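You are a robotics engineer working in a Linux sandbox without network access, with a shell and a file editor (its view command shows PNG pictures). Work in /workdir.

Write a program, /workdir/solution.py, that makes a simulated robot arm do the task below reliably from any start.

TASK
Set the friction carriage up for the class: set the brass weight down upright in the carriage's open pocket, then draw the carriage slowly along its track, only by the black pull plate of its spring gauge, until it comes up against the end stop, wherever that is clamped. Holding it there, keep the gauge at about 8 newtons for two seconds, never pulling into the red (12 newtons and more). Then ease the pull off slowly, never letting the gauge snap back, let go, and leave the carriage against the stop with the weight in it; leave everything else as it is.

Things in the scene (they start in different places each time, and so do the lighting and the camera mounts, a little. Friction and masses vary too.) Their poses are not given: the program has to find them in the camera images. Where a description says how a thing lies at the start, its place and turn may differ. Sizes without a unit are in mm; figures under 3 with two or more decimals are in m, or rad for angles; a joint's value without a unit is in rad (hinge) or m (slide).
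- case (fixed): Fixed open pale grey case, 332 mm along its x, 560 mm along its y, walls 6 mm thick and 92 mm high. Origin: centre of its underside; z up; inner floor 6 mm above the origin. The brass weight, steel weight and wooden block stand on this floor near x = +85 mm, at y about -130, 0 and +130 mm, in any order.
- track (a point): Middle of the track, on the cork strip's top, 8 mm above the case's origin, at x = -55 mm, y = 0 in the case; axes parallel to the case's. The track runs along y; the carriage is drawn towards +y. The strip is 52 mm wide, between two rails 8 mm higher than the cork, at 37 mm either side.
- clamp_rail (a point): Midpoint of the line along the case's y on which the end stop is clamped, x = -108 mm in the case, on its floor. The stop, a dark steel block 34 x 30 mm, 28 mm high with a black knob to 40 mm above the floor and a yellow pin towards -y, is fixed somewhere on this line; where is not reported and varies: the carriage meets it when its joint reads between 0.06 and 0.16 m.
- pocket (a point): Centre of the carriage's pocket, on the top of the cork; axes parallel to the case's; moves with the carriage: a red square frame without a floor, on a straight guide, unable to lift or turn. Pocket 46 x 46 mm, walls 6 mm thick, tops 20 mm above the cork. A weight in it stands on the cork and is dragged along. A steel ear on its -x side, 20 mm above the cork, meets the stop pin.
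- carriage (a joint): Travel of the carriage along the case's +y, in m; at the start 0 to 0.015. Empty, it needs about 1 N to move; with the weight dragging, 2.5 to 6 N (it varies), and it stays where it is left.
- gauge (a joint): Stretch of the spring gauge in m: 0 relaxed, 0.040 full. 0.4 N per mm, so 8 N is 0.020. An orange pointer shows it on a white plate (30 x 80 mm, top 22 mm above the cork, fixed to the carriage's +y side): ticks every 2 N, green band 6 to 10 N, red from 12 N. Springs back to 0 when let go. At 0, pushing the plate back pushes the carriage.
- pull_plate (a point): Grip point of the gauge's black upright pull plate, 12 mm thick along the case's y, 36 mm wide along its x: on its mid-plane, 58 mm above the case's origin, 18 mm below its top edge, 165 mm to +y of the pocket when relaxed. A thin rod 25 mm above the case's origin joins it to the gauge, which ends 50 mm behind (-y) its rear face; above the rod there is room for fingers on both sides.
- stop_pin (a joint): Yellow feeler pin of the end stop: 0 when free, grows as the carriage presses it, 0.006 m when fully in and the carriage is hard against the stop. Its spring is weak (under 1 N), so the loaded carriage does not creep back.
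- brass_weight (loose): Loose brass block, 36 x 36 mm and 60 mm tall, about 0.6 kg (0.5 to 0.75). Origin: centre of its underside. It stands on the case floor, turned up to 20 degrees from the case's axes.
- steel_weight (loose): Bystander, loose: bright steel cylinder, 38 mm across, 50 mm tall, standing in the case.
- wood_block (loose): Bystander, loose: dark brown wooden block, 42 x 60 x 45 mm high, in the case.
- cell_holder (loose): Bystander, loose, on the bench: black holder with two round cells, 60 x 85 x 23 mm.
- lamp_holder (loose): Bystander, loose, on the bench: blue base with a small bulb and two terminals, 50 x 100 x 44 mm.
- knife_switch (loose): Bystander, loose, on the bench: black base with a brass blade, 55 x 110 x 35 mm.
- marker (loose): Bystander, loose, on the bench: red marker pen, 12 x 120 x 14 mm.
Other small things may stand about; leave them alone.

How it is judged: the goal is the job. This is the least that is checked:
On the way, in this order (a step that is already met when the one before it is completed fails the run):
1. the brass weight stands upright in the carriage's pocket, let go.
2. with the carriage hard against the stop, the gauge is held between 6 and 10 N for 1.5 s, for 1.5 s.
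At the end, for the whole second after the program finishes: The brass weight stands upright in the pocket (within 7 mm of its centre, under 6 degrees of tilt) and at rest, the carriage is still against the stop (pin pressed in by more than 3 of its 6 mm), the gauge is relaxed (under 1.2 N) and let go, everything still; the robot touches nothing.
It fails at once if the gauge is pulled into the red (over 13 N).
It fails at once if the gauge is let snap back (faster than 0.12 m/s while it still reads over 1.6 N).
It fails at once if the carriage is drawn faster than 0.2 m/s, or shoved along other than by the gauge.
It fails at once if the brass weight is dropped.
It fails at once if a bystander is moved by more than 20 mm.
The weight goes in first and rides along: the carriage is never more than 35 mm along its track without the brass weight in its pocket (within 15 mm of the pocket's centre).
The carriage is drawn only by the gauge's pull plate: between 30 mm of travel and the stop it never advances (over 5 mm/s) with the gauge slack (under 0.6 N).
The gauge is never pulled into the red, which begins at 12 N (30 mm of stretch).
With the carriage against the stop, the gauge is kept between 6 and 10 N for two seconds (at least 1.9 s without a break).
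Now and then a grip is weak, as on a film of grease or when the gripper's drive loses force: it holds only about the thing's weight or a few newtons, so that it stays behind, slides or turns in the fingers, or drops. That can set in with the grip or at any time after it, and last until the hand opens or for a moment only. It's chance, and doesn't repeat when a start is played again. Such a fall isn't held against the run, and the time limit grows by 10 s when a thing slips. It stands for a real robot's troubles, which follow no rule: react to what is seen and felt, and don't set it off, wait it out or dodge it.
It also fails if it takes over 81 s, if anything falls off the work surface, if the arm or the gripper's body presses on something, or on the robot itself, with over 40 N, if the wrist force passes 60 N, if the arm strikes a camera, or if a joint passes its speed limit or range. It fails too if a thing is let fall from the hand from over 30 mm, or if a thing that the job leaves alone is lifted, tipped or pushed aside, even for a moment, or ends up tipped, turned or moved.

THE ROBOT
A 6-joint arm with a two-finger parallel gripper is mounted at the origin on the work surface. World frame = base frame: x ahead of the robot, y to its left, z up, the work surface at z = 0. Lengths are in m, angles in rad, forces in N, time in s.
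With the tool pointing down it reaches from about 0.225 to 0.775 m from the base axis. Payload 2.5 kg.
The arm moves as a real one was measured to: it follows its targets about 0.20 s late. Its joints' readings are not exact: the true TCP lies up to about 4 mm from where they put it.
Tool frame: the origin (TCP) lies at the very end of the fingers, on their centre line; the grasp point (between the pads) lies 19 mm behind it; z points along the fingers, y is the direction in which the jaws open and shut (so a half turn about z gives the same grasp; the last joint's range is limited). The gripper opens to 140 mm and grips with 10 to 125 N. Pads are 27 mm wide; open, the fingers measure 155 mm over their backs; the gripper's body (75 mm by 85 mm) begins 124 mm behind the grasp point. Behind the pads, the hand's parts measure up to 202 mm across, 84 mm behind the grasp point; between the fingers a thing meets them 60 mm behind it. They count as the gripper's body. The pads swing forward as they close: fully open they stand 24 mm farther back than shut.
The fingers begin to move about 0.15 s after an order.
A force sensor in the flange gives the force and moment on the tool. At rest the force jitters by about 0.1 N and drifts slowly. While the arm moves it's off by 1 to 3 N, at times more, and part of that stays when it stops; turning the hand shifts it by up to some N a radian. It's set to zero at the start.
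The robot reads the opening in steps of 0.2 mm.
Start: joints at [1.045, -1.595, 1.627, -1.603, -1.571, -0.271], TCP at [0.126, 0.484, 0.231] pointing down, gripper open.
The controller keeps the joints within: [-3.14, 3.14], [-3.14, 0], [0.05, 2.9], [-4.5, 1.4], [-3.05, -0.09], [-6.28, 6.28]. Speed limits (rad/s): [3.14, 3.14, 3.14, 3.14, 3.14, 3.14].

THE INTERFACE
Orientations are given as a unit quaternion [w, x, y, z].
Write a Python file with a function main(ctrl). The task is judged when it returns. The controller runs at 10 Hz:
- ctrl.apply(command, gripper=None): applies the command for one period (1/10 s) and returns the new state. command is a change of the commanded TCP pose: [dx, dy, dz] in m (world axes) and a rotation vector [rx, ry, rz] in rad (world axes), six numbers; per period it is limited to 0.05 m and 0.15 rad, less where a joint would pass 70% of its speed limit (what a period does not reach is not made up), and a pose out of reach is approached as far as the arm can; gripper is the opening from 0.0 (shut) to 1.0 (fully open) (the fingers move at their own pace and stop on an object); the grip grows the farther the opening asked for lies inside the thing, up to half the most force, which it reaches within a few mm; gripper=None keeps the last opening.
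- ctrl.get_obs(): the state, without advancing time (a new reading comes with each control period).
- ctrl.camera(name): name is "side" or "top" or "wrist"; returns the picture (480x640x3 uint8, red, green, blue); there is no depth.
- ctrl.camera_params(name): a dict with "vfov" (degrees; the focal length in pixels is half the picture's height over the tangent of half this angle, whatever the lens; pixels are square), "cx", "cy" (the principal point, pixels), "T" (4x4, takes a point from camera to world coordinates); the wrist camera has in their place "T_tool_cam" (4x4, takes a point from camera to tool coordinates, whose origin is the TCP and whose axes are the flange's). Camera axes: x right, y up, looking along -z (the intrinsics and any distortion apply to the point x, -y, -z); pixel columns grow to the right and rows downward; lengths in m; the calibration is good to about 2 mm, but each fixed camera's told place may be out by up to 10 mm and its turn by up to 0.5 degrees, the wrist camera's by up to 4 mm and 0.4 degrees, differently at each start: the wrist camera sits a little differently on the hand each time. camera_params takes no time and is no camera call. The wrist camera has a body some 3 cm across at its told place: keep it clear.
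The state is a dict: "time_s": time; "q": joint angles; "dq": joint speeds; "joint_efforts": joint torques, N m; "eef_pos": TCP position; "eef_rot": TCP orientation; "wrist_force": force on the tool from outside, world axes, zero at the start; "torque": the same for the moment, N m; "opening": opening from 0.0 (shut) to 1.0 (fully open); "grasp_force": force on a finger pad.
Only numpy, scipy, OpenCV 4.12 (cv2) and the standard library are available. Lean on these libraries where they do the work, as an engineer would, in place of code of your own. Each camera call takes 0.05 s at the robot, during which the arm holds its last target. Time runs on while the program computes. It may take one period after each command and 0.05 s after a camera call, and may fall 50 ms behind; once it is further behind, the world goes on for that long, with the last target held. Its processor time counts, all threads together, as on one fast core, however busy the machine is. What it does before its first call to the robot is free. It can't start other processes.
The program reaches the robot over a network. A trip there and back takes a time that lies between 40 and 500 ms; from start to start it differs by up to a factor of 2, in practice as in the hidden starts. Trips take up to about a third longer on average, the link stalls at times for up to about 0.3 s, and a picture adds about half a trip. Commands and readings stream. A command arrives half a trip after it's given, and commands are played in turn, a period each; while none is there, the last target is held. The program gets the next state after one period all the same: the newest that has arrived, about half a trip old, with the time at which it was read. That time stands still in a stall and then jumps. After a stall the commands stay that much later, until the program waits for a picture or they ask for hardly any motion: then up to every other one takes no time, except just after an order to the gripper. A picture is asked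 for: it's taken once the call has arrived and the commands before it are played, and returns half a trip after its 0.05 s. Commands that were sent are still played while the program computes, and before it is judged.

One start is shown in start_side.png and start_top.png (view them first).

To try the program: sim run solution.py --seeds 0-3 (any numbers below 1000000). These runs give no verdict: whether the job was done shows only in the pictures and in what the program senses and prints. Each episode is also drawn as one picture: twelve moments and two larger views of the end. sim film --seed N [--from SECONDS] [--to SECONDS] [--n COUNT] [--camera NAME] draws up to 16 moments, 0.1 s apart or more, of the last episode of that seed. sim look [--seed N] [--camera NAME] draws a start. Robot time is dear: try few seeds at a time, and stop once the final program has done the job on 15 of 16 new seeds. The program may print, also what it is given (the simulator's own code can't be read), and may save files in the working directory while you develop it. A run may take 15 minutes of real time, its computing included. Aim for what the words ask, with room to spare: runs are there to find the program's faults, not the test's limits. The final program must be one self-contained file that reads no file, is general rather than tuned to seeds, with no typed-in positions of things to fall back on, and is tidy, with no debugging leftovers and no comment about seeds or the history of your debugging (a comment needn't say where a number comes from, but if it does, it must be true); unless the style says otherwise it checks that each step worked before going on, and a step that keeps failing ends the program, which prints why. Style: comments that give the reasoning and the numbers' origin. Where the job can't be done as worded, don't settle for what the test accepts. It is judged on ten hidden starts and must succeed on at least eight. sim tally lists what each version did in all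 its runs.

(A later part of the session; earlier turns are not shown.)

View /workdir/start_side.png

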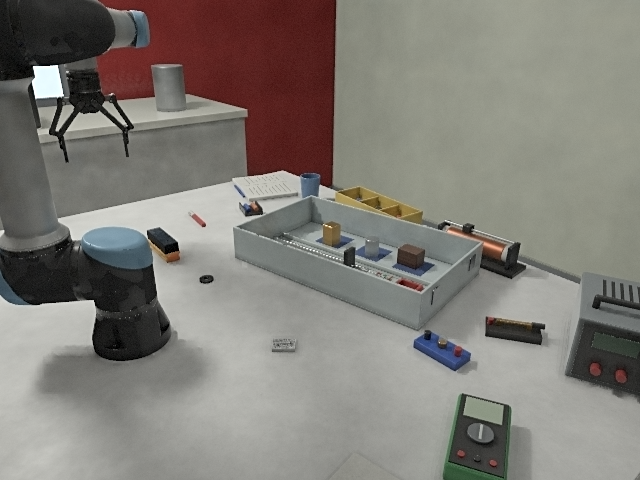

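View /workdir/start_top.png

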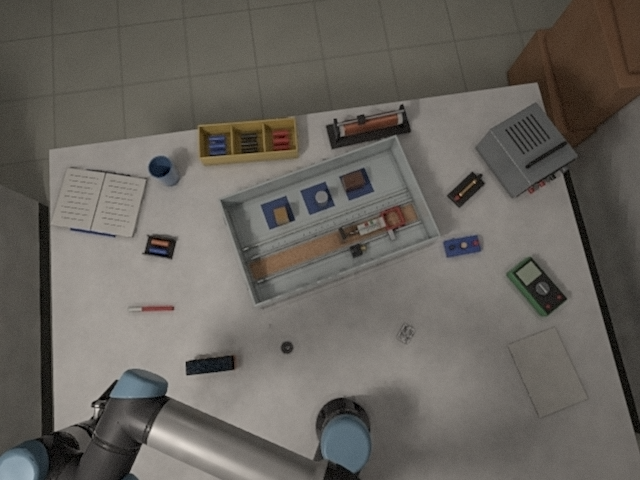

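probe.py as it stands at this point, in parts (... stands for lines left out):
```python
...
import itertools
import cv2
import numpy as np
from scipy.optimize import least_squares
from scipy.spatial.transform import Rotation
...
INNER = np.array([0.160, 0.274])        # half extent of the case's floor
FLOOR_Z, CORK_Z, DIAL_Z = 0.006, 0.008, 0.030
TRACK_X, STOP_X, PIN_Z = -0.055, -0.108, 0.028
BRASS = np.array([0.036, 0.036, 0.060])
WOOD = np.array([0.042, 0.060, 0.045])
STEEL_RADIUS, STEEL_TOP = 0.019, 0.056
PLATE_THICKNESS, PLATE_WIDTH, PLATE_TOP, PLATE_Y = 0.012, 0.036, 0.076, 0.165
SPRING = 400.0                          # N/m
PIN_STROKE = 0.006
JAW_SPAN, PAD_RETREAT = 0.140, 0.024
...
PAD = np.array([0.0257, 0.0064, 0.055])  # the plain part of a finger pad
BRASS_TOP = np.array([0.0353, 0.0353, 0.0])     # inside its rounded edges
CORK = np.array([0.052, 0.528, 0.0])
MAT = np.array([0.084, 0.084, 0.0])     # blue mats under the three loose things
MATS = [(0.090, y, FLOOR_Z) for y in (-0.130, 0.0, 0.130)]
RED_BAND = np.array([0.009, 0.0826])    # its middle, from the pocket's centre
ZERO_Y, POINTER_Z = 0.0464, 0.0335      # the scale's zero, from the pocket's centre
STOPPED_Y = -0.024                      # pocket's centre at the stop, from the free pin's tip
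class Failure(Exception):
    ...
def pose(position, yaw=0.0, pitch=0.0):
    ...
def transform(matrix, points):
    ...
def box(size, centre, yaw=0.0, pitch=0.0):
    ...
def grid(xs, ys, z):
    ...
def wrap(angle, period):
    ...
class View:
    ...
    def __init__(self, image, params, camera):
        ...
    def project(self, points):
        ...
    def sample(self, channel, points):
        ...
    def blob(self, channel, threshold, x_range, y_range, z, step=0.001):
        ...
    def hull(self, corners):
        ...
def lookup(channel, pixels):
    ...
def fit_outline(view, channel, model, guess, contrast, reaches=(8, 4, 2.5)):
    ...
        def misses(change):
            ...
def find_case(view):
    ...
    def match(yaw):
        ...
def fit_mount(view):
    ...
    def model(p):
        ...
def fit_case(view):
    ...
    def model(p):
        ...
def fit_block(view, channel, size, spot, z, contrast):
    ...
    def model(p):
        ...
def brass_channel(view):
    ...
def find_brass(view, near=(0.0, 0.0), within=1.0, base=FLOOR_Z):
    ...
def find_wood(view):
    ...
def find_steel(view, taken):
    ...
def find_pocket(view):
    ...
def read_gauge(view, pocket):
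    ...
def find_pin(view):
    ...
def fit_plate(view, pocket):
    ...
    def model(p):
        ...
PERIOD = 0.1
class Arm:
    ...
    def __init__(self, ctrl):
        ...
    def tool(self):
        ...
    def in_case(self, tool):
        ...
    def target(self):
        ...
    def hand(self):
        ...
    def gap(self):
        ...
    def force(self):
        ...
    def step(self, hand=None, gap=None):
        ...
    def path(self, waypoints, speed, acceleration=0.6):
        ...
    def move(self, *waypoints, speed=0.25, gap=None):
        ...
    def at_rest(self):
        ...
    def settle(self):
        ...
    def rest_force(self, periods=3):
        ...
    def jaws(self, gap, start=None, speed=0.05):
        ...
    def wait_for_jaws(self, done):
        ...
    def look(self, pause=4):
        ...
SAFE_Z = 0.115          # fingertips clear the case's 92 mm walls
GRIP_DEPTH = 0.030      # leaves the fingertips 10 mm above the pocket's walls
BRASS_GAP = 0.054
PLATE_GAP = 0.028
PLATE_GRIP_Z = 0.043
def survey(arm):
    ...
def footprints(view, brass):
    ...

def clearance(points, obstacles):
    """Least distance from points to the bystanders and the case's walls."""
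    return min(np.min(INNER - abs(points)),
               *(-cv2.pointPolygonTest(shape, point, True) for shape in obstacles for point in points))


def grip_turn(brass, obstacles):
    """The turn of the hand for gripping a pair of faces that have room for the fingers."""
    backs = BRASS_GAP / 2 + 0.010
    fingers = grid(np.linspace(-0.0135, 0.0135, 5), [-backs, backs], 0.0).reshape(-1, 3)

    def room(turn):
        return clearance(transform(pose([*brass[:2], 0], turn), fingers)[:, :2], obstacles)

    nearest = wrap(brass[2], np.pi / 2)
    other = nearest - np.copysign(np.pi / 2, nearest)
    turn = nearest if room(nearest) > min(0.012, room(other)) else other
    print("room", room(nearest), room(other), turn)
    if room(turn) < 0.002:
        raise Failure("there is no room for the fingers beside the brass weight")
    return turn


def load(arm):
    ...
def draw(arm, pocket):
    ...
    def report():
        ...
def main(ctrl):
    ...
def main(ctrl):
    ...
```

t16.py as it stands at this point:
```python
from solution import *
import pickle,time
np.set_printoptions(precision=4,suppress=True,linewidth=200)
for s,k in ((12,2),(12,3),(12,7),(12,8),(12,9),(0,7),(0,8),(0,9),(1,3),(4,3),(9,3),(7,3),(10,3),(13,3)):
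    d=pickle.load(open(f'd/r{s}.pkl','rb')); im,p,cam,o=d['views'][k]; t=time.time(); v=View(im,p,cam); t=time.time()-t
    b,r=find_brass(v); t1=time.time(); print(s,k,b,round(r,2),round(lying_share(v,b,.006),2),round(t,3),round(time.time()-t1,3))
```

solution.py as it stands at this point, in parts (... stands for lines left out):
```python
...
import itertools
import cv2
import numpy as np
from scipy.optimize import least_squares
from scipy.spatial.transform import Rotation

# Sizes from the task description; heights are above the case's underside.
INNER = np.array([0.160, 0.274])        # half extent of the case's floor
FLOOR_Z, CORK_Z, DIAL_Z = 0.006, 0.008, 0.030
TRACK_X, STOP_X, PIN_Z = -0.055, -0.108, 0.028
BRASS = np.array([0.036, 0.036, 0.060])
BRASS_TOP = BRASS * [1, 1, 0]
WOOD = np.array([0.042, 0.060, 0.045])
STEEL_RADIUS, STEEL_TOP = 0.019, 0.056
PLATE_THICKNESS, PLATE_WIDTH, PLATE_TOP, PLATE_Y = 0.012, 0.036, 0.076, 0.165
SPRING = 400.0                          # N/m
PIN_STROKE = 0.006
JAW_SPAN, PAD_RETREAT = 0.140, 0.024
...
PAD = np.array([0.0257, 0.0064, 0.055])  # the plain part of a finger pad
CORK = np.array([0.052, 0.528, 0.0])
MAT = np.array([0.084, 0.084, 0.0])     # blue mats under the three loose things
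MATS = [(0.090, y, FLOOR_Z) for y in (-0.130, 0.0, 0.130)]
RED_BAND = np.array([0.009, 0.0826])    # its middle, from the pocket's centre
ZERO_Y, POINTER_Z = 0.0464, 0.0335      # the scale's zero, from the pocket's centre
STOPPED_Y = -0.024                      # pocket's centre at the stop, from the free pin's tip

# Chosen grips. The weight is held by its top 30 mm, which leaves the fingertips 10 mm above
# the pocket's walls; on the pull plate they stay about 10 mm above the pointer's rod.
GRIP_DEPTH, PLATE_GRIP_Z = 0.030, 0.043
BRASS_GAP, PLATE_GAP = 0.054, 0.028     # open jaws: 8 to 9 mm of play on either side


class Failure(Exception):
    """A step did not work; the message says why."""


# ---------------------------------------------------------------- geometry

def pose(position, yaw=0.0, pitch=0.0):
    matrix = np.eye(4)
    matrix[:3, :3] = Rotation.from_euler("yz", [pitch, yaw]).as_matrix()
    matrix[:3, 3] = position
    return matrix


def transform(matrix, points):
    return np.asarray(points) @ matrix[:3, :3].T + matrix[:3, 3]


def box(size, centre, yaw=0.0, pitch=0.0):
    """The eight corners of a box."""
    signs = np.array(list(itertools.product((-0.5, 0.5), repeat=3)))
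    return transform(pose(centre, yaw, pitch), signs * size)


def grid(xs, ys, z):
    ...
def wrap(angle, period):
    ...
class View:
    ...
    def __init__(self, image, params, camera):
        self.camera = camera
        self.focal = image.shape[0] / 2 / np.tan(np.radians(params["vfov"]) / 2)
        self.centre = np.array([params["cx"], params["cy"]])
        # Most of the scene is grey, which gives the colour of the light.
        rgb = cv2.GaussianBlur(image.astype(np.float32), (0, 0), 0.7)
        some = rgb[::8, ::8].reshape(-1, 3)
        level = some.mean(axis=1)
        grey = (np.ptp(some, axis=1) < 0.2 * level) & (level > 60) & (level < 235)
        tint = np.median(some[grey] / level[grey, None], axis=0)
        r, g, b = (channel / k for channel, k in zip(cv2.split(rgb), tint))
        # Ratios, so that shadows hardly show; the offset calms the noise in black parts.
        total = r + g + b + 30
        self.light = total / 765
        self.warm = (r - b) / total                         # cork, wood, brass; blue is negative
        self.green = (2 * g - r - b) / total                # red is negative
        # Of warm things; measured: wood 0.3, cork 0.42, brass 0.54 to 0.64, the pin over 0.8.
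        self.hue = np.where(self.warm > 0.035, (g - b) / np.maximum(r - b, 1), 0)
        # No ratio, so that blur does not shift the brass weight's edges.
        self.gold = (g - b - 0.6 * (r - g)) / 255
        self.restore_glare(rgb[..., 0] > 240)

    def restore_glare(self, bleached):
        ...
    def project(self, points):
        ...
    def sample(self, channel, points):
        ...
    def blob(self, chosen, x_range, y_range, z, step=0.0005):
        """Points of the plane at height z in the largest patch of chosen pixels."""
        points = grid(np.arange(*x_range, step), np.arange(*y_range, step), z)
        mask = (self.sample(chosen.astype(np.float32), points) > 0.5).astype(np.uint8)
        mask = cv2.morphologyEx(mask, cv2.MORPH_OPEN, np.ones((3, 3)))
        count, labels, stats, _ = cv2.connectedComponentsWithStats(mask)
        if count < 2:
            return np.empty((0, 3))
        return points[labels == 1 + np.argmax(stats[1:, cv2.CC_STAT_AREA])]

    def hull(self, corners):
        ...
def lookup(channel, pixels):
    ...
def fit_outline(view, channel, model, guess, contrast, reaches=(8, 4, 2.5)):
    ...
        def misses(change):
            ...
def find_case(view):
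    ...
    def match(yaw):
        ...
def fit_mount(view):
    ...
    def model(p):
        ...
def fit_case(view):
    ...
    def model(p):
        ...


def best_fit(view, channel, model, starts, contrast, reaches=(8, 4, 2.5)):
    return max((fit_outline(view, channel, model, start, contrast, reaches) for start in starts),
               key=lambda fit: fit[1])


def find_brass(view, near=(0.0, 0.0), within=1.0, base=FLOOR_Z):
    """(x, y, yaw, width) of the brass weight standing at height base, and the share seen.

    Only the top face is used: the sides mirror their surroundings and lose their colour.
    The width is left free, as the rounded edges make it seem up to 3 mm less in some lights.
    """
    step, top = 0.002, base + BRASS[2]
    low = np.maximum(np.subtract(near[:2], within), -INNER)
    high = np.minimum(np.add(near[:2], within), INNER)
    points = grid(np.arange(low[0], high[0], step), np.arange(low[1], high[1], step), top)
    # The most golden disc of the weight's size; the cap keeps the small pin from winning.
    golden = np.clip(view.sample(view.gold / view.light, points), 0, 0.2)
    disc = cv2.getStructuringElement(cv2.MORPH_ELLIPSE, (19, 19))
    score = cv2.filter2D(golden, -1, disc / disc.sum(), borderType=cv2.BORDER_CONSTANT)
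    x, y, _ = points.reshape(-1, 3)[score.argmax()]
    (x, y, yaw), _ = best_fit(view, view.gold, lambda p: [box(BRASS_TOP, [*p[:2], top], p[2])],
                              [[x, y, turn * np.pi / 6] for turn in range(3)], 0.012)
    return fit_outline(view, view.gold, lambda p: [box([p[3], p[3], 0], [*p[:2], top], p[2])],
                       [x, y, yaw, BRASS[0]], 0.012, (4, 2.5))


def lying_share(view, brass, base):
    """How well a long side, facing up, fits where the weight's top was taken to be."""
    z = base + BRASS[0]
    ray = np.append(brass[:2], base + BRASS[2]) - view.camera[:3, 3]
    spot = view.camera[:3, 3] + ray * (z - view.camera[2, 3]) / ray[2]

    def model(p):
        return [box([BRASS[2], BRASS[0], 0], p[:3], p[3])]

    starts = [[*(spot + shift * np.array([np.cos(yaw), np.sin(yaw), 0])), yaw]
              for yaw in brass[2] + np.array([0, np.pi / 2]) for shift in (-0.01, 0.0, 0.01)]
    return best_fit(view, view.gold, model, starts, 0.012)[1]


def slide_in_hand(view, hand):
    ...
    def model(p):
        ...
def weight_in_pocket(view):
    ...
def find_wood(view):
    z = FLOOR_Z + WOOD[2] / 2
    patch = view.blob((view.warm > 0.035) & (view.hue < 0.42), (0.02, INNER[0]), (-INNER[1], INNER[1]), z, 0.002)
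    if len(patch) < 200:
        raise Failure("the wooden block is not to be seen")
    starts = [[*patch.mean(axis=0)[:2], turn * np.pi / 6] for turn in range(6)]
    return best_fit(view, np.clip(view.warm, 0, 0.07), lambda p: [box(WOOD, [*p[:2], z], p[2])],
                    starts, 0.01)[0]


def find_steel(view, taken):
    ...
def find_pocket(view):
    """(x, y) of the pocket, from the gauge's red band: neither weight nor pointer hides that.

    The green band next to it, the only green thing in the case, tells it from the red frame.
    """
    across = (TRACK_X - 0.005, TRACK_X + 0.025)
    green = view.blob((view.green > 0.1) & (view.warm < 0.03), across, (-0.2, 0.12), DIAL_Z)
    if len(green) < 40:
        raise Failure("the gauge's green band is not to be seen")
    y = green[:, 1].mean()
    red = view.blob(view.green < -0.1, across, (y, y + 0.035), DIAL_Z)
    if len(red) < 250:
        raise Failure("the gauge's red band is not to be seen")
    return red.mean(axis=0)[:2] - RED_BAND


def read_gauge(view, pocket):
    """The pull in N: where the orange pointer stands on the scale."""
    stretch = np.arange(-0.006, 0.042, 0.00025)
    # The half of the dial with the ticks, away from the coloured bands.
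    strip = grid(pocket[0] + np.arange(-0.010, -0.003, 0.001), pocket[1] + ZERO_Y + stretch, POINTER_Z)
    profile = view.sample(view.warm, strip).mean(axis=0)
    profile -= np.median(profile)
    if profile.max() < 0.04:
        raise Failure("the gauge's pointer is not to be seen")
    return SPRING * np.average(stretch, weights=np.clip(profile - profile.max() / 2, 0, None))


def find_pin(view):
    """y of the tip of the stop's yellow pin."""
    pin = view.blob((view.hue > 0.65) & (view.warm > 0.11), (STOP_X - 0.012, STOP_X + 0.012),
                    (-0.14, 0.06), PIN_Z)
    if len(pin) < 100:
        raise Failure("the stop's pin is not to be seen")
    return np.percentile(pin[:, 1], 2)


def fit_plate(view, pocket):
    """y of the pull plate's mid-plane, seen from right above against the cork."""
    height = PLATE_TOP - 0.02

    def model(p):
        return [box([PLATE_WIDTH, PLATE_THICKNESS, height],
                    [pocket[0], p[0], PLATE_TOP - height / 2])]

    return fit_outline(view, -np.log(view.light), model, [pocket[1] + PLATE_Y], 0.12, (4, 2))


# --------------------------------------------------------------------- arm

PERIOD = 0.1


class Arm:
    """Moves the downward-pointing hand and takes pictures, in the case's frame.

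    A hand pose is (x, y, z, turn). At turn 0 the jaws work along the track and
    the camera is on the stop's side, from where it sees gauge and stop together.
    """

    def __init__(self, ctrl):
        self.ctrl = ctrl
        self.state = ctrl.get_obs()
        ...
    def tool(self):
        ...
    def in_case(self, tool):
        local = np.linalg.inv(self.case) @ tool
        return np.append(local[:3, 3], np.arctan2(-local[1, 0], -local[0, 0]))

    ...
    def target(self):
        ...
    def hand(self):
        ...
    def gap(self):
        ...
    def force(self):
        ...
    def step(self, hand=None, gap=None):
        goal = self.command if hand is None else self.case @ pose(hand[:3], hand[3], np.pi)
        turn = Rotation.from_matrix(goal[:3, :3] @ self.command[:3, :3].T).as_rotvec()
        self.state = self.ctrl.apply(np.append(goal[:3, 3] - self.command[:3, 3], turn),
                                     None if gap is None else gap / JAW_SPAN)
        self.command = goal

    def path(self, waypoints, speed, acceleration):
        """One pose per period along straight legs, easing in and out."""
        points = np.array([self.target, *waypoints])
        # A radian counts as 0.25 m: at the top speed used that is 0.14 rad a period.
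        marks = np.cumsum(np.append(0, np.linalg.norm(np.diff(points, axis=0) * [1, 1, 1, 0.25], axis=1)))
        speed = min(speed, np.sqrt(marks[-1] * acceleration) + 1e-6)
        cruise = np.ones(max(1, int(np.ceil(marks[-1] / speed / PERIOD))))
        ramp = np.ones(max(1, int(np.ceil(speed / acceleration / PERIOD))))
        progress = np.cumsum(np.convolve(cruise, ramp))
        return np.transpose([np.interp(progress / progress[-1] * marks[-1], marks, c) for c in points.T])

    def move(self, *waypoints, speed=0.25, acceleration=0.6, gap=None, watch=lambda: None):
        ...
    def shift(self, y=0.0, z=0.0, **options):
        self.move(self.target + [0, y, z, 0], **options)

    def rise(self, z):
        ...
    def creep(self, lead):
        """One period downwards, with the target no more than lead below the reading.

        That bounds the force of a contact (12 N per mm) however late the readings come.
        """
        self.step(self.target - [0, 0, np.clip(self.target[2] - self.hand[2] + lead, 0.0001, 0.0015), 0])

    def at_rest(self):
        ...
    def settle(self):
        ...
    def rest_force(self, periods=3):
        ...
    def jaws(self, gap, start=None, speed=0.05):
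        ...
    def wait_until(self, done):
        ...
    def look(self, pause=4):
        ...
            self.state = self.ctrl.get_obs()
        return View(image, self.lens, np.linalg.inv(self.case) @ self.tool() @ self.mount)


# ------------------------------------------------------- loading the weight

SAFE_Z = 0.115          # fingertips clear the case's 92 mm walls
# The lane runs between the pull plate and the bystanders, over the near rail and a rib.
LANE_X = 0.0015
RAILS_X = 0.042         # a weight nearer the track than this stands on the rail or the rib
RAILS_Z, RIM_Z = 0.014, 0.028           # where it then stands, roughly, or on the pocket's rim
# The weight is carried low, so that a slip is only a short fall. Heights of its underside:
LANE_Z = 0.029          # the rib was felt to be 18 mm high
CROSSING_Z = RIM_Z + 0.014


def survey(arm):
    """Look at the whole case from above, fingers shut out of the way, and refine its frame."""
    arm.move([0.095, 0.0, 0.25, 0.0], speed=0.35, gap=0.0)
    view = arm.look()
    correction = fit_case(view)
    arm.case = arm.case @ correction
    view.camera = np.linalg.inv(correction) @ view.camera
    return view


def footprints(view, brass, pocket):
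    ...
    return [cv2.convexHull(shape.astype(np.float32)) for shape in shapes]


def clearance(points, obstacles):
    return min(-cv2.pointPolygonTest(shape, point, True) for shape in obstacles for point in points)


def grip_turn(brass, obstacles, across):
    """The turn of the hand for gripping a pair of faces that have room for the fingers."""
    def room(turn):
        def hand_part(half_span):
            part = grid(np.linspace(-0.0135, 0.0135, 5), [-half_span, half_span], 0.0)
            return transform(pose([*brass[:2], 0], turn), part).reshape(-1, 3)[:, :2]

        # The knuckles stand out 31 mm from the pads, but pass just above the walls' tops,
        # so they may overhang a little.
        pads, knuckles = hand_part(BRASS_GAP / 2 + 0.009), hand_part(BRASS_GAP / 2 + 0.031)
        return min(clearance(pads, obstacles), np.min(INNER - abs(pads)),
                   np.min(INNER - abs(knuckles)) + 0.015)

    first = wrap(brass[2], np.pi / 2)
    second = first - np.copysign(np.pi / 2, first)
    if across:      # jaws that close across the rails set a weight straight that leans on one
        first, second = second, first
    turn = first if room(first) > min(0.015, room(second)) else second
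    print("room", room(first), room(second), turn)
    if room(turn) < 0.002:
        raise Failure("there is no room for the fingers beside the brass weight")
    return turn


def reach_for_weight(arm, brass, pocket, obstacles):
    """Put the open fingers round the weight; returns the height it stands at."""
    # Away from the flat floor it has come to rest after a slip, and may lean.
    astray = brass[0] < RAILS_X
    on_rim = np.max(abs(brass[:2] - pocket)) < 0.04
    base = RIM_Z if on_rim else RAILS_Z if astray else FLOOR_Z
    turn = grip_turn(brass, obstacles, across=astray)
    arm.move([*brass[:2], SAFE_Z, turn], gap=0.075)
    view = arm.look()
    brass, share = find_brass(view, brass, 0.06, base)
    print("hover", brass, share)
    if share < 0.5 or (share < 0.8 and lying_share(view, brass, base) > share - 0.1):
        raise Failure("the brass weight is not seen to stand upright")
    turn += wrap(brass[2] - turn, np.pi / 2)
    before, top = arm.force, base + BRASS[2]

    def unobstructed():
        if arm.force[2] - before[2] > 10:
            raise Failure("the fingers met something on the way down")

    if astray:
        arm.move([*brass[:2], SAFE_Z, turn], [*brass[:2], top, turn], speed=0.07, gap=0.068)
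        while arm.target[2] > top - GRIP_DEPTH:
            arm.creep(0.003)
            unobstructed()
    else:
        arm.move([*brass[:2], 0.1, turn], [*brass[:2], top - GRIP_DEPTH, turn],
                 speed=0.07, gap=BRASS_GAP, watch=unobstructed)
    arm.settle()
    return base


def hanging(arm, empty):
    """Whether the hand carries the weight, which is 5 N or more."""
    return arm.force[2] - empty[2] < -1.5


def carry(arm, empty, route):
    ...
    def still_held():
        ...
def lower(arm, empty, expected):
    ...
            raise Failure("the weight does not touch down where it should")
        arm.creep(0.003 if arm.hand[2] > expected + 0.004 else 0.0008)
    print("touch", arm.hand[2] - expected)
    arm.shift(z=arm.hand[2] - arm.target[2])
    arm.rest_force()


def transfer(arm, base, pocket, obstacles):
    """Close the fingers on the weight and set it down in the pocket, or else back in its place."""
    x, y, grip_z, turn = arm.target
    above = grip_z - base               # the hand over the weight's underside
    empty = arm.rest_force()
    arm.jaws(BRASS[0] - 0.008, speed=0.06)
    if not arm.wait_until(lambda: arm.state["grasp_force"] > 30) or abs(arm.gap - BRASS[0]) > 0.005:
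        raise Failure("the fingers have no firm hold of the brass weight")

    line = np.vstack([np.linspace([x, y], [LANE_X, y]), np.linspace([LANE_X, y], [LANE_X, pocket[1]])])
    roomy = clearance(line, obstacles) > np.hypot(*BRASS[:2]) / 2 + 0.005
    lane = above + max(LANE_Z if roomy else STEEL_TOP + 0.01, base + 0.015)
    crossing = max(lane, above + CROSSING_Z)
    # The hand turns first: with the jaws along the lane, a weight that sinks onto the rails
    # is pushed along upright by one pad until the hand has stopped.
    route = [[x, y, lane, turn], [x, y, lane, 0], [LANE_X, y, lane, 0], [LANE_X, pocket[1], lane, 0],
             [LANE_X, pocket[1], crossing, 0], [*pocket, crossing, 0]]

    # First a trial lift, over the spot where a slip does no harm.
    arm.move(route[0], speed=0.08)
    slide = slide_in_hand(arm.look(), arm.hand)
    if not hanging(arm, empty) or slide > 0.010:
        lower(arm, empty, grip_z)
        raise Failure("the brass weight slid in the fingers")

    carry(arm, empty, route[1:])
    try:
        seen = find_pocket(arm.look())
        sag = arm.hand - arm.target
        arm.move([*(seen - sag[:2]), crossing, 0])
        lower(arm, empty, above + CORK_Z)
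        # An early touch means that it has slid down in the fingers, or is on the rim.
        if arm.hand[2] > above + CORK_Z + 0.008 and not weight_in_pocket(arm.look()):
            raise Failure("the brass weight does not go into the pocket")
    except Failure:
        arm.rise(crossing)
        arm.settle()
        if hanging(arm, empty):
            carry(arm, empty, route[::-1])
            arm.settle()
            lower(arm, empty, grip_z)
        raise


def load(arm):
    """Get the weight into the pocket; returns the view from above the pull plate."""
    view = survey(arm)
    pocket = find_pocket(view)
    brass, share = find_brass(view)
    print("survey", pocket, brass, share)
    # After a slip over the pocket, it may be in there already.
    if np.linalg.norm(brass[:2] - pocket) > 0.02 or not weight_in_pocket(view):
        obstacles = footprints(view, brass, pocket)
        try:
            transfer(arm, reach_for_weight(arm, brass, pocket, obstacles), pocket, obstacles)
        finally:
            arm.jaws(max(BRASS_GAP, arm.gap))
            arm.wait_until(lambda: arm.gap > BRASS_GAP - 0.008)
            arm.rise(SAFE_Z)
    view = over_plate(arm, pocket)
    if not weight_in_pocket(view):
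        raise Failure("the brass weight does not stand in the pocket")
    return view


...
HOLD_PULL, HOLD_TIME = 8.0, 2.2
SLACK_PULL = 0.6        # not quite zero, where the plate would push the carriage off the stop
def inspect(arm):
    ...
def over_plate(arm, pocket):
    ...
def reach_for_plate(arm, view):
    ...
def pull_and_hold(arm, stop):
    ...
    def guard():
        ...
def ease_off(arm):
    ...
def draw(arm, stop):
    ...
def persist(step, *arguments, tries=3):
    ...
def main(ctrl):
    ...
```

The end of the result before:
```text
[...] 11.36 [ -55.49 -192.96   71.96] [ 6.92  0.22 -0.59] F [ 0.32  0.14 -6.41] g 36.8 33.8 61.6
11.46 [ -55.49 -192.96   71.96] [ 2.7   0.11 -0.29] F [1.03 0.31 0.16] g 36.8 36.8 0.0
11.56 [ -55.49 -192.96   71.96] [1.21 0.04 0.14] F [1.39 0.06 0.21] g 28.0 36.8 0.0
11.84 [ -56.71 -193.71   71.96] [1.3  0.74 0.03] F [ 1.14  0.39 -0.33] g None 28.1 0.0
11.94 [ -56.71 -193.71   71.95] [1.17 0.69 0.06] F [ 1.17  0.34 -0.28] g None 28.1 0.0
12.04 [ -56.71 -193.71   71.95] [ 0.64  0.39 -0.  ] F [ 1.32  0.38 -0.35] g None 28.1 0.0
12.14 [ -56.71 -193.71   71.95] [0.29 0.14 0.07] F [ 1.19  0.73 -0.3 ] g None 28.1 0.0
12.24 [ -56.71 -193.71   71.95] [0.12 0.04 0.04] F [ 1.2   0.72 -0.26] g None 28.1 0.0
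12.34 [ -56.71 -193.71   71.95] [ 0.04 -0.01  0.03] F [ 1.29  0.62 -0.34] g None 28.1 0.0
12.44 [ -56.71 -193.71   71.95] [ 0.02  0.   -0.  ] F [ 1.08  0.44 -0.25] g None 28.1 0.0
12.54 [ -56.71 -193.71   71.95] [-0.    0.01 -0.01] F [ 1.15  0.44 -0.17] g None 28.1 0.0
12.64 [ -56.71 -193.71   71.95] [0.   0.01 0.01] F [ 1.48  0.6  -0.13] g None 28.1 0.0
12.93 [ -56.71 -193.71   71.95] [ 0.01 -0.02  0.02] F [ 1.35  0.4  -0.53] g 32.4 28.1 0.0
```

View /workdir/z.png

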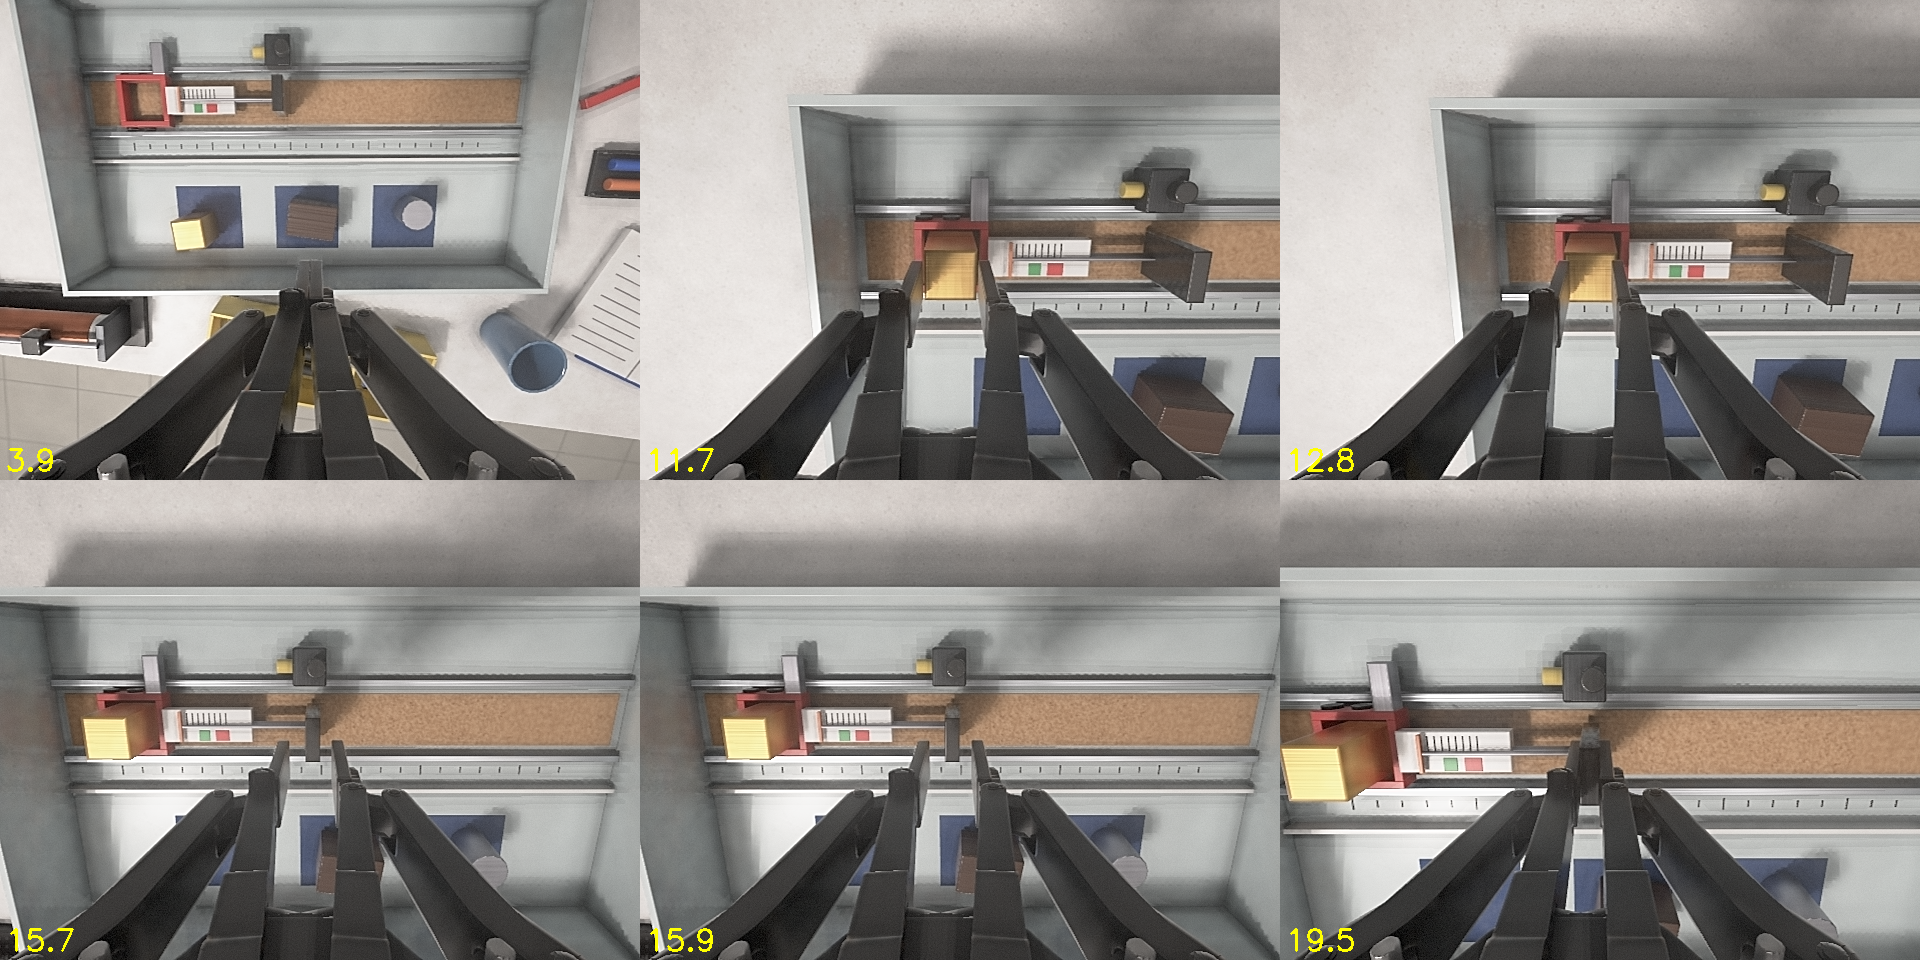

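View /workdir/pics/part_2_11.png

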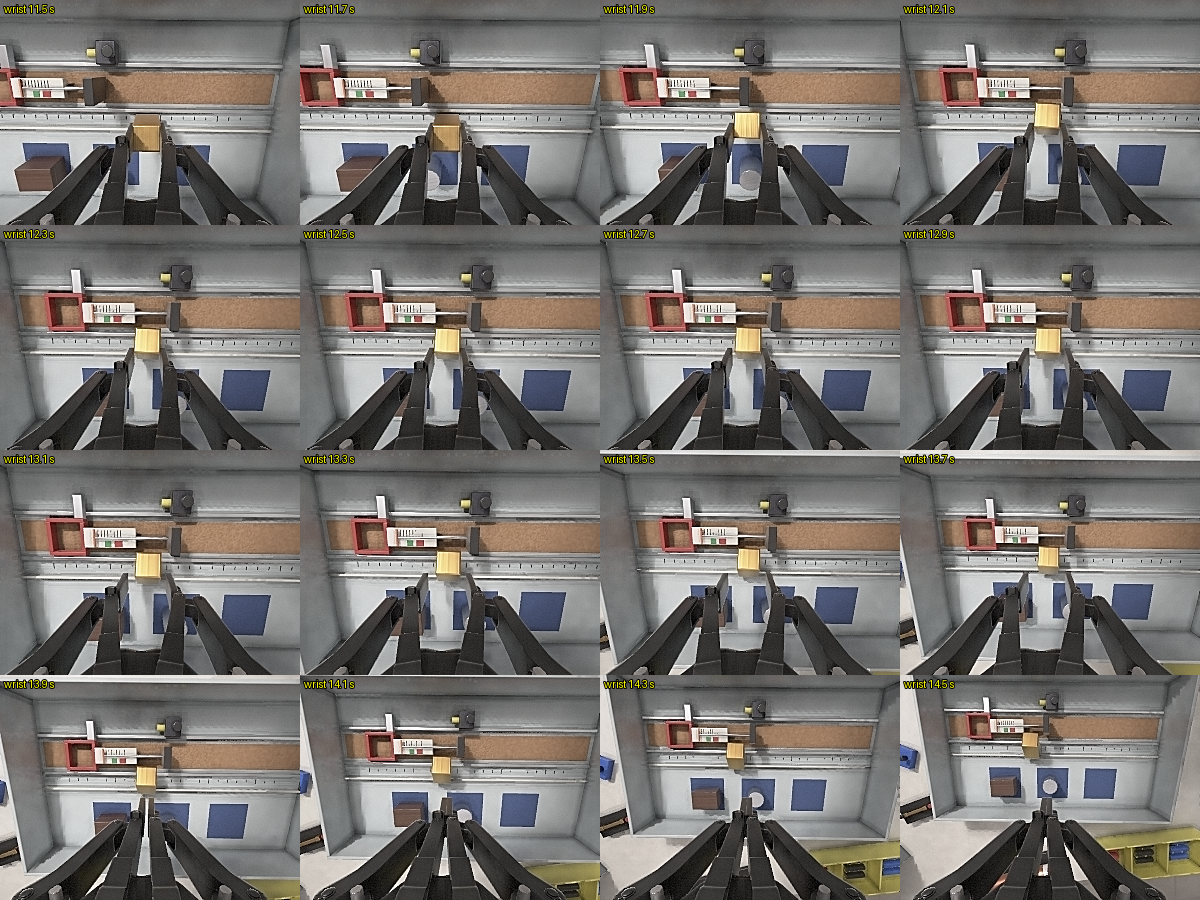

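```bash
cd /workdir; python3 - <<'E'
s=open('p1.py').read()
s=s.replace('''def pose(position, yaw=0.0, pitch=0.0):
    matrix = np.eye(4)
    matrix[:3, :3] = Rotation.from_euler("yz", [pitch, yaw]).as_matrix()''','''def pose(position, yaw=0.0, lean=0.0):
    """Turned about z, then leaning towards +x."""
    matrix = np.eye(4)
    matrix[:3, :3] = Rotation.from_euler("zy", [yaw, lean]).as_matrix()''')
s=s.replace("yaw=0.0, pitch=0.0","yaw=0.0, lean=0.0").replace("yaw, pitch)","yaw, lean)")
a=s.index("        # Ratios, so that"); b=s.index("        self.restore_glare")
s=s[:a]+'''        # Ratios, so that shadows hardly show; the offset calms the noise in black parts.
        total = r + g + b + 30
        self.light = total / 765
        self.warm = (r - b) / total     # cork, wood, brass; blue is negative
        # Of warm things; measured: wood 0.3, cork 0.42, brass 0.54 to 0.64.
        self.hue = np.where(self.warm > 0.035, (g - b) / np.maximum(r - b, 1), 0)
        # Differences, which a white sheen does not change and whose edges blur does not shift.
        self.red = (r - g) / 255        # green is negative
        self.gold = (g - b - 0.6 * (r - g)) / 255
'''+s[b:]
a=s.index("    def blob"); b=s.index("        mask = cv2.morphologyEx(mask")
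s=s[:a]+'''    def blob(self, channel, least, x_range, y_range, z, step=0.0005):
        """Points of the plane at height z in the largest patch above half the channel's peak."""
        points = grid(np.arange(*x_range, step), np.arange(*y_range, step), z)
        values = self.sample(channel.astype(np.float32), points)
        mask = (values > max(values.max() / 2, least)).astype(np.uint8)
'''+s[b:]
s=s.replace("(view.hue < 0.42), (0.02, INNER[0]), (-INNER[1], INNER[1]), z, 0.002)","(view.hue < 0.42), 0.5,\n                      (0.02, INNER[0]), (-INNER[1], INNER[1]), z, 0.002)")
s=s.replace("view.blob((view.green > 0.1) & (view.warm < 0.03), across,","view.blob(-view.red, 0.03, across,").replace("view.blob(view.green < -0.1, across, (y, y + 0.035), DIAL_Z)","view.blob(view.red, 0.03, across, (y + 0.004, y + 0.03), DIAL_Z)")
s=s.replace("across = (TRACK_X - 0.005, TRACK_X + 0.025)","across = (TRACK_X - 0.002, TRACK_X + 0.018)")
s=s.replace('''view.blob((view.hue > 0.65) & (view.warm > 0.11), (STOP_X - 0.012, STOP_X + 0.012),
                    (-0.14, 0.06), PIN_Z)''',"view.blob(view.gold, 0.05, (STOP_X - 0.012, STOP_X + 0.012), (-0.14, 0.06), PIN_Z)")
s=s.replace("profile = view.sample(view.warm, strip)","profile = view.sample(view.red, strip)").replace("profile.max() < 0.04","profile.max() < 0.025")
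a=s.index("    (x, y, yaw), _ = best_fit(view, view.gold, lambda"); b=s.index("def lying_share")
s=s[:a]+'''
    def face(x, y, yaw, width=BRASS[0]):
        lean = lean_of(x) if leaning else 0.0
        return [box([width, width, 0], [x, y, base + BRASS[2] * np.cos(lean)], yaw, lean)]

    starts = [[x, y, turn * np.pi / 6] for turn in range(3)]
    rough, _ = best_fit(view, view.gold, lambda p: face(*p), starts, 0.012)
    return fit_outline(view, view.gold, lambda p: face(*p), [*rough, BRASS[0]], 0.012, (4, 2.5))


'''+s[b:]
s=s.replace("def find_brass(view, near=(0.0, 0.0), within=1.0, base=FLOOR_Z):",'''def lean_of(top_x):
    """The lean of a weight whose foot is caught in the lane, from where its top is."""
    return np.arcsin(np.clip((top_x - LANE_X) / BRASS[2], -0.45, 0.45))


def find_brass(view, near=(0.0, 0.0), within=1.0, base=FLOOR_Z, leaning=False):''')
s=s.replace('''
# Chosen grips''','''# The lane along which the weight is carried lies between the pull plate and the bystanders,
# over the 33 mm channel between the near rail and a rib (18 mm high, found by touch).
LANE_X, LANE_FOOT_Z = 0.0015, 0.012

# Chosen grips''')
s=s.replace("FLOOR_Z, CORK_Z, DIAL_Z = 0.006, 0.008, 0.030","FLOOR_Z, CORK_Z, RIM_Z, DIAL_Z = 0.006, 0.008, 0.028, 0.030")
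open('p1.py','w').write(s)

s=open('p2.py').read()
s=s.replace('''    A hand pose is (x, y, z, turn). At turn 0 the jaws work along the track and
    the camera is on the stop's side, from where it sees gauge and stop together.''','''    A hand pose is (x, y, z, turn, lean); a waypoint may leave out the lean. At turn 0
    the jaws work along the track and the camera is on the stop's side, from where it
    sees gauge and stop together.''')
s=s.replace("PERIOD = 0.1\n","PERIOD = 0.1\nDOWN = np.diag([-1.0, 1.0, -1.0, 1.0])  # the tool at turn 0, in the case's frame\n")
s=s.replace('''        local = np.linalg.inv(self.case) @ tool
        return np.append(local[:3, 3], np.arctan2(-local[1, 0], -local[0, 0]))''','''        m = np.linalg.inv(self.case) @ tool @ DOWN
        return np.array([*m[:3, 3], np.arctan2(m[1, 0], m[1, 1]), np.arctan2(m[0, 2], m[2, 2])])''')
s=s.replace("self.case @ pose(hand[:3], hand[3], np.pi)","self.case @ pose(hand[:3], *hand[3:]) @ DOWN")
s=s.replace("points = np.array([self.target, *waypoints])","points = np.array([np.append(point, 0)[:5] for point in (self.target, *waypoints)])")
s=s.replace("        marks = np.cumsum(np.append(0, np.linalg.norm(np.diff(points, axis=0) * [1, 1, 1, 0.25], axis=1)))","        legs = np.linalg.norm(np.diff(points, axis=0) * [1, 1, 1, 0.25, 0.25], axis=1)\n        marks = np.cumsum(np.append(0, legs))")
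s=s.replace("[0, y, z, 0]","[0, y, z, 0, 0]")
s=s.replace("        self.step(self.target - [0, 0, np.clip(self.target[2] - self.hand[2] + lead, 0.0001, 0.0015), 0])","        drop = np.clip(self.target[2] - self.hand[2] + lead, 0.0001, 0.0015)\n        self.step(self.target - [0, 0, drop, 0, 0])")
a=s.index("# The lane runs"); b=s.index("def survey")
s=s[:a]+'''ABOVE = BRASS[2] - GRIP_DEPTH           # the hand over the held weight's underside
# The weight is carried low, so that a slip is only a short fall.
LIFT = 0.023                            # 11 mm over the rib
CROSSING_Z = RIM_Z + 0.014 + ABOVE


'''+s[b:]
s=s.replace("def grip_turn(brass, obstacles, across):","def grip_turn(brass, obstacles):").replace('''    if across:      # jaws that close across the rails set a weight straight that leans on one
        first, second = second, first
''','')
a=s.index("def reach_for_weight"); b=s.index("def hanging")
s=s[:a]+'''def reach_for_weight(arm, brass, pocket, obstacles):
    """Put the open fingers round the weight, in its place or where it has slipped to."""
    astray = brass[0] < LANE_X + BRASS[0]
    on_rim = np.max(abs(brass[:2] - pocket)) < 0.025
    in_lane = abs(brass[0] - LANE_X) < BRASS[0] and not on_rim
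    base = RIM_Z if on_rim else LANE_FOOT_Z if in_lane else FLOOR_Z
    turn = 0.0 if in_lane else grip_turn(brass, obstacles)
    arm.move([*brass[:2], SAFE_Z, turn], gap=0.075)
    view = arm.look()
    brass, share = find_brass(view, brass, 0.06, base, leaning=in_lane)
    print("hover", brass, share)
    if share < 0.5 or (share < 0.8 and lying_share(view, brass, base) > share):
        raise Failure("the brass weight is not seen to stand on its foot")
    turn += wrap(brass[2] - turn, np.pi / 2)
    lean = lean_of(brass[0]) if in_lane else 0.0
    x, y, z = brass[0] - GRIP_DEPTH * np.sin(lean), brass[1], base + ABOVE * np.cos(lean)
    before = arm.force

    def unobstructed():
        if arm.force[2] - before[2] > 10:
            raise Failure("the fingers met something on the way down")

    if astray:      # its pose is less sure, so feel the way down beside it
        arm.move([x, y, SAFE_Z, turn, lean], [x, y, z + 0.04, turn, lean], speed=0.1, gap=BRASS_GAP)
        while arm.target[2] > z:
            arm.creep(0.003)
            unobstructed()
    else:
        arm.move([x, y, 0.1, turn], [x, y, z, turn], speed=0.07, gap=BRASS_GAP, watch=unobstructed)
    arm.settle()


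'''+s[b:]
s=s.replace("def transfer(arm, base, pocket, obstacles):","def transfer(arm, pocket, obstacles):")
s=s.replace("x, y, grip_z, turn = arm.target\n    above = grip_z - base               # the hand over the weight's underside\n","x, y, grip_z, turn, lean = arm.target\n")
s=s.replace('''    lane = above + max(LANE_Z if roomy else STEEL_TOP + 0.01, base + 0.015)
    crossing = max(lane, above + CROSSING_Z)''','''    lane = grip_z + LIFT if roomy else ABOVE + STEEL_TOP + 0.01
    crossing = max(lane, CROSSING_Z)''')
s=s.replace("arm.move(route[0], speed=0.08)","arm.move([x, y, lane, turn, lean], route[0], speed=0.08)").replace("above + CORK_Z","ABOVE + CORK_Z")
s=s.replace("            transfer(arm, reach_for_weight(arm, brass, pocket, obstacles), pocket, obstacles)","            reach_for_weight(arm, brass, pocket, obstacles)\n            transfer(arm, pocket, obstacles)")
open('p2.py','w').write(s)
E
cat p1.py p2.py > solution.py
cat > t17.py <<'E'
from solution import *
import pickle
np.set_printoptions(precision=1,suppress=True,linewidth=200)
for s in (1,2,3,4,5,6,7,8,9,10,12,13,14):
    d=pickle.load(open(f'd/r{s}.pkl','rb')); C=d['case']; out=[]; pins=[]; pk=[]
    for k,(im,p,cam,o) in enumerate(d['views']):
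        h=(o['eef_pos']-C[:3,3])@C[:3,:3]
        if k<2 or (k>2 and h[0]>0): continue
        v=View(im,p,cam); q=find_pocket(v); g=read_gauge(v,q); out.append('%.1f,%.1f,%.1f'%(*q*1e3,g))
        G=v.sample(v.red,grid(q[0]+np.arange(-.01,.012,.001),q[1]+np.arange(.04,.09,.001),.03)); pk.append((-G.min(),G[-8:,-12:].max(),G[:7].mean(0).max()))
        if .09<h[2]<.2 and h[1]<0 and q[1]<-.17: pins.append(round(find_pin(v)*1e3,1))
    print(s,' '.join(out),'pin',pins,'peaks',np.min(pk,0)*100)
E
python3 t17.py
```

```text
1 -55.4,-188.4,-0.0 -58.0,-188.5,-0.1 -56.4,-187.6,-0.1 -56.7,-188.2,0.2 -56.3,-97.2,2.7 -56.3,-90.6,6.3 -56.2,-90.4,7.7 -56.2,-90.4,7.7 -56.2,-90.4,7.7 -56.3,-91.0,1.1 -56.3,-91.0,0.6 -55.8,-90.9,-0.1 pin [np.float64(-66.5)] peaks [14.  30.9 12.4]
2 -55.0,-186.9,-0.0 -57.3,-187.2,-0.1 -55.7,-186.1,-0.1 -55.7,-186.8,0.3 -55.0,-78.9,3.1 -55.0,-69.7,5.8 -54.9,-69.7,7.9 -54.9,-69.7,7.9 -54.9,-69.6,7.9 -55.0,-70.1,1.1 -55.0,-70.2,0.6 -54.7,-69.8,-0.1 pin [np.float64(-46.0)] peaks [10.3 30.1 14.8]
3 -55.6,-184.1,-0.1 -57.2,-184.2,-0.0 -56.0,-183.5,-0.1 -56.5,-183.7,0.2 -56.2,-96.7,2.8 -56.2,-90.1,6.4 -56.2,-89.9,7.8 -56.2,-89.9,7.8 -56.2,-89.9,7.7 -56.2,-90.3,1.1 -56.2,-90.2,0.6 -55.9,-90.3,-0.1 pin [np.float64(-66.0)] peaks [16.4 37.  16.2]
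4 -55.3,-188.5,0.1 -57.8,-188.6,-0.0 -56.4,-187.6,-0.0 -56.7,-187.9,0.3 -56.2,-101.4,2.7 -56.2,-94.1,6.1 -56.2,-94.0,7.5 -56.2,-93.9,7.5 -56.2,-93.9,7.5 -56.2,-94.4,1.0 -56.2,-94.4,0.4 -55.9,-94.3,-0.1 pin [np.float64(-70.0)] peaks [13.7 38.7 13.9]
5 -55.1,-190.9,-0.0 -56.7,-191.8,-0.1 -56.0,-190.7,0.0 -56.4,-191.2,0.5 -56.1,-102.3,2.9 -56.0,-94.4,6.0 -56.0,-94.3,7.8 -56.0,-94.3,7.9 -56.1,-94.3,7.9 -55.9,-94.8,1.2 -56.0,-94.8,0.6 -55.8,-94.6,0.0 pin [np.float64(-70.5)] peaks [14.8 36.6 15.8]
6 -55.8,-191.4,0.0 -57.6,-191.3,-0.0 -56.4,-190.6,-0.1 -56.5,-190.9,0.2 -56.0,-84.4,2.9 -55.9,-76.1,6.0 -55.8,-76.0,7.6 -55.8,-76.0,7.6 -55.8,-76.0,7.6 -55.9,-76.4,1.0 -56.0,-76.4,0.4 -55.6,-76.4,-0.1 pin [np.float64(-52.0)] peaks [14.3 31.  14.2]
7 -55.1,-195.8,-0.0 -57.8,-196.1,-0.1 -56.5,-195.0,-0.1 -57.2,-195.7,0.4 -56.0,-67.4,2.8 -56.0,-59.9,6.2 -56.0,-59.9,7.6 -56.0,-59.9,7.6 -56.0,-59.9,7.6 -56.0,-60.3,1.0 -56.0,-60.3,0.5 -55.9,-60.0,-0.1 pin [np.float64(-36.0)] peaks [16.2 35.7 15. ]
8 -55.3,-185.2,-0.0 -57.8,-185.7,-0.0 -56.3,-184.6,-0.1 -56.7,-185.2,0.5 -56.0,-101.6,2.8 -56.0,-93.9,6.0 -55.9,-93.8,7.5 -56.0,-93.8,7.5 -55.9,-93.8,7.5 -55.9,-94.3,0.8 -56.0,-94.3,0.3 -55.5,-94.0,-0.1 pin [np.float64(-70.0)] peaks [12.2 34.  14.8]
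9 -55.2,-181.0,-0.0 -55.5,-181.8,-0.0 -55.3,-180.9,-0.1 -55.3,-181.3,0.4 -55.1,-63.1,2.5 -55.1,-56.9,6.1 -55.0,-56.8,7.9 -55.1,-56.8,7.9 -55.1,-56.8,7.9 -55.1,-57.3,1.2 -55.1,-57.4,0.7 -55.1,-57.1,-0.1 pin [np.float64(-33.5)] peaks [12.2 23.  13.6]
10 -55.2,-191.6,-0.1 -57.2,-191.9,-0.1 -55.7,-190.8,-0.1 -55.7,-191.1,-0.1 -56.0,-191.2,0.1 -55.8,-117.9,2.9 -55.7,-110.8,6.8 -55.7,-110.6,7.8 -55.7,-110.6,7.8 -55.7,-110.7,7.8 -55.8,-111.1,1.2 -55.8,-111.1,0.6 -55.3,-111.1,-0.1 pin [np.float64(-87.0), np.float64(-87.0)] peaks [14.8 31.9 14.3]
12 -55.2,-181.3,-0.1 -56.4,-181.9,-0.0 -56.2,-181.9,-0.0 -55.3,-180.8,-0.1 -55.3,-181.0,-0.1 -56.0,-181.1,0.3 -55.9,-111.8,2.6 -56.0,-104.7,6.4 -56.0,-104.6,7.5 -55.9,-104.7,7.5 -56.0,-104.7,7.6 -56.0,-105.1,0.6 -56.0,-105.1,0.2 -55.3,-104.9,-0.1 pin [np.float64(-80.5), np.float64(-80.5)] peaks [ 8.  31.2 13.2]
13 -55.2,-191.0,-0.1 -54.9,-192.6,-0.1 -55.0,-191.3,-0.0 -55.0,-191.6,-0.0 -55.0,-192.3,0.6 -55.0,-133.9,3.0 -55.0,-134.2,-0.0 -55.0,-133.6,-0.0 -55.1,-134.2,0.6 -55.2,-63.8,2.9 -55.3,-56.0,6.5 -55.1,-56.0,7.8 -55.4,-56.0,7.8 -55.2,-56.0,7.8 -55.0,-56.4,1.1 -55.1,-56.4,0.6 -55.2,-55.9,0.0 pin [np.float64(-32.0), np.float64(-32.5)] peaks [ 7.  25.1 15.5]
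14 -55.1,-193.0,-0.1 -56.1,-193.7,0.1 -55.8,-193.7,0.1 -55.7,-192.7,-0.1 -55.7,-192.9,-0.1 -56.2,-192.7,0.2 -55.8,-91.6,3.3 -55.9,-82.2,6.4 -56.0,-82.1,7.5 -56.0,-82.3,7.6 -56.0,-82.1,7.5 -55.9,-82.3,7.6 pin [np.float64(-58.5), np.float64(-59.0)] peaks [ 7.6 28.4 14.2]
```

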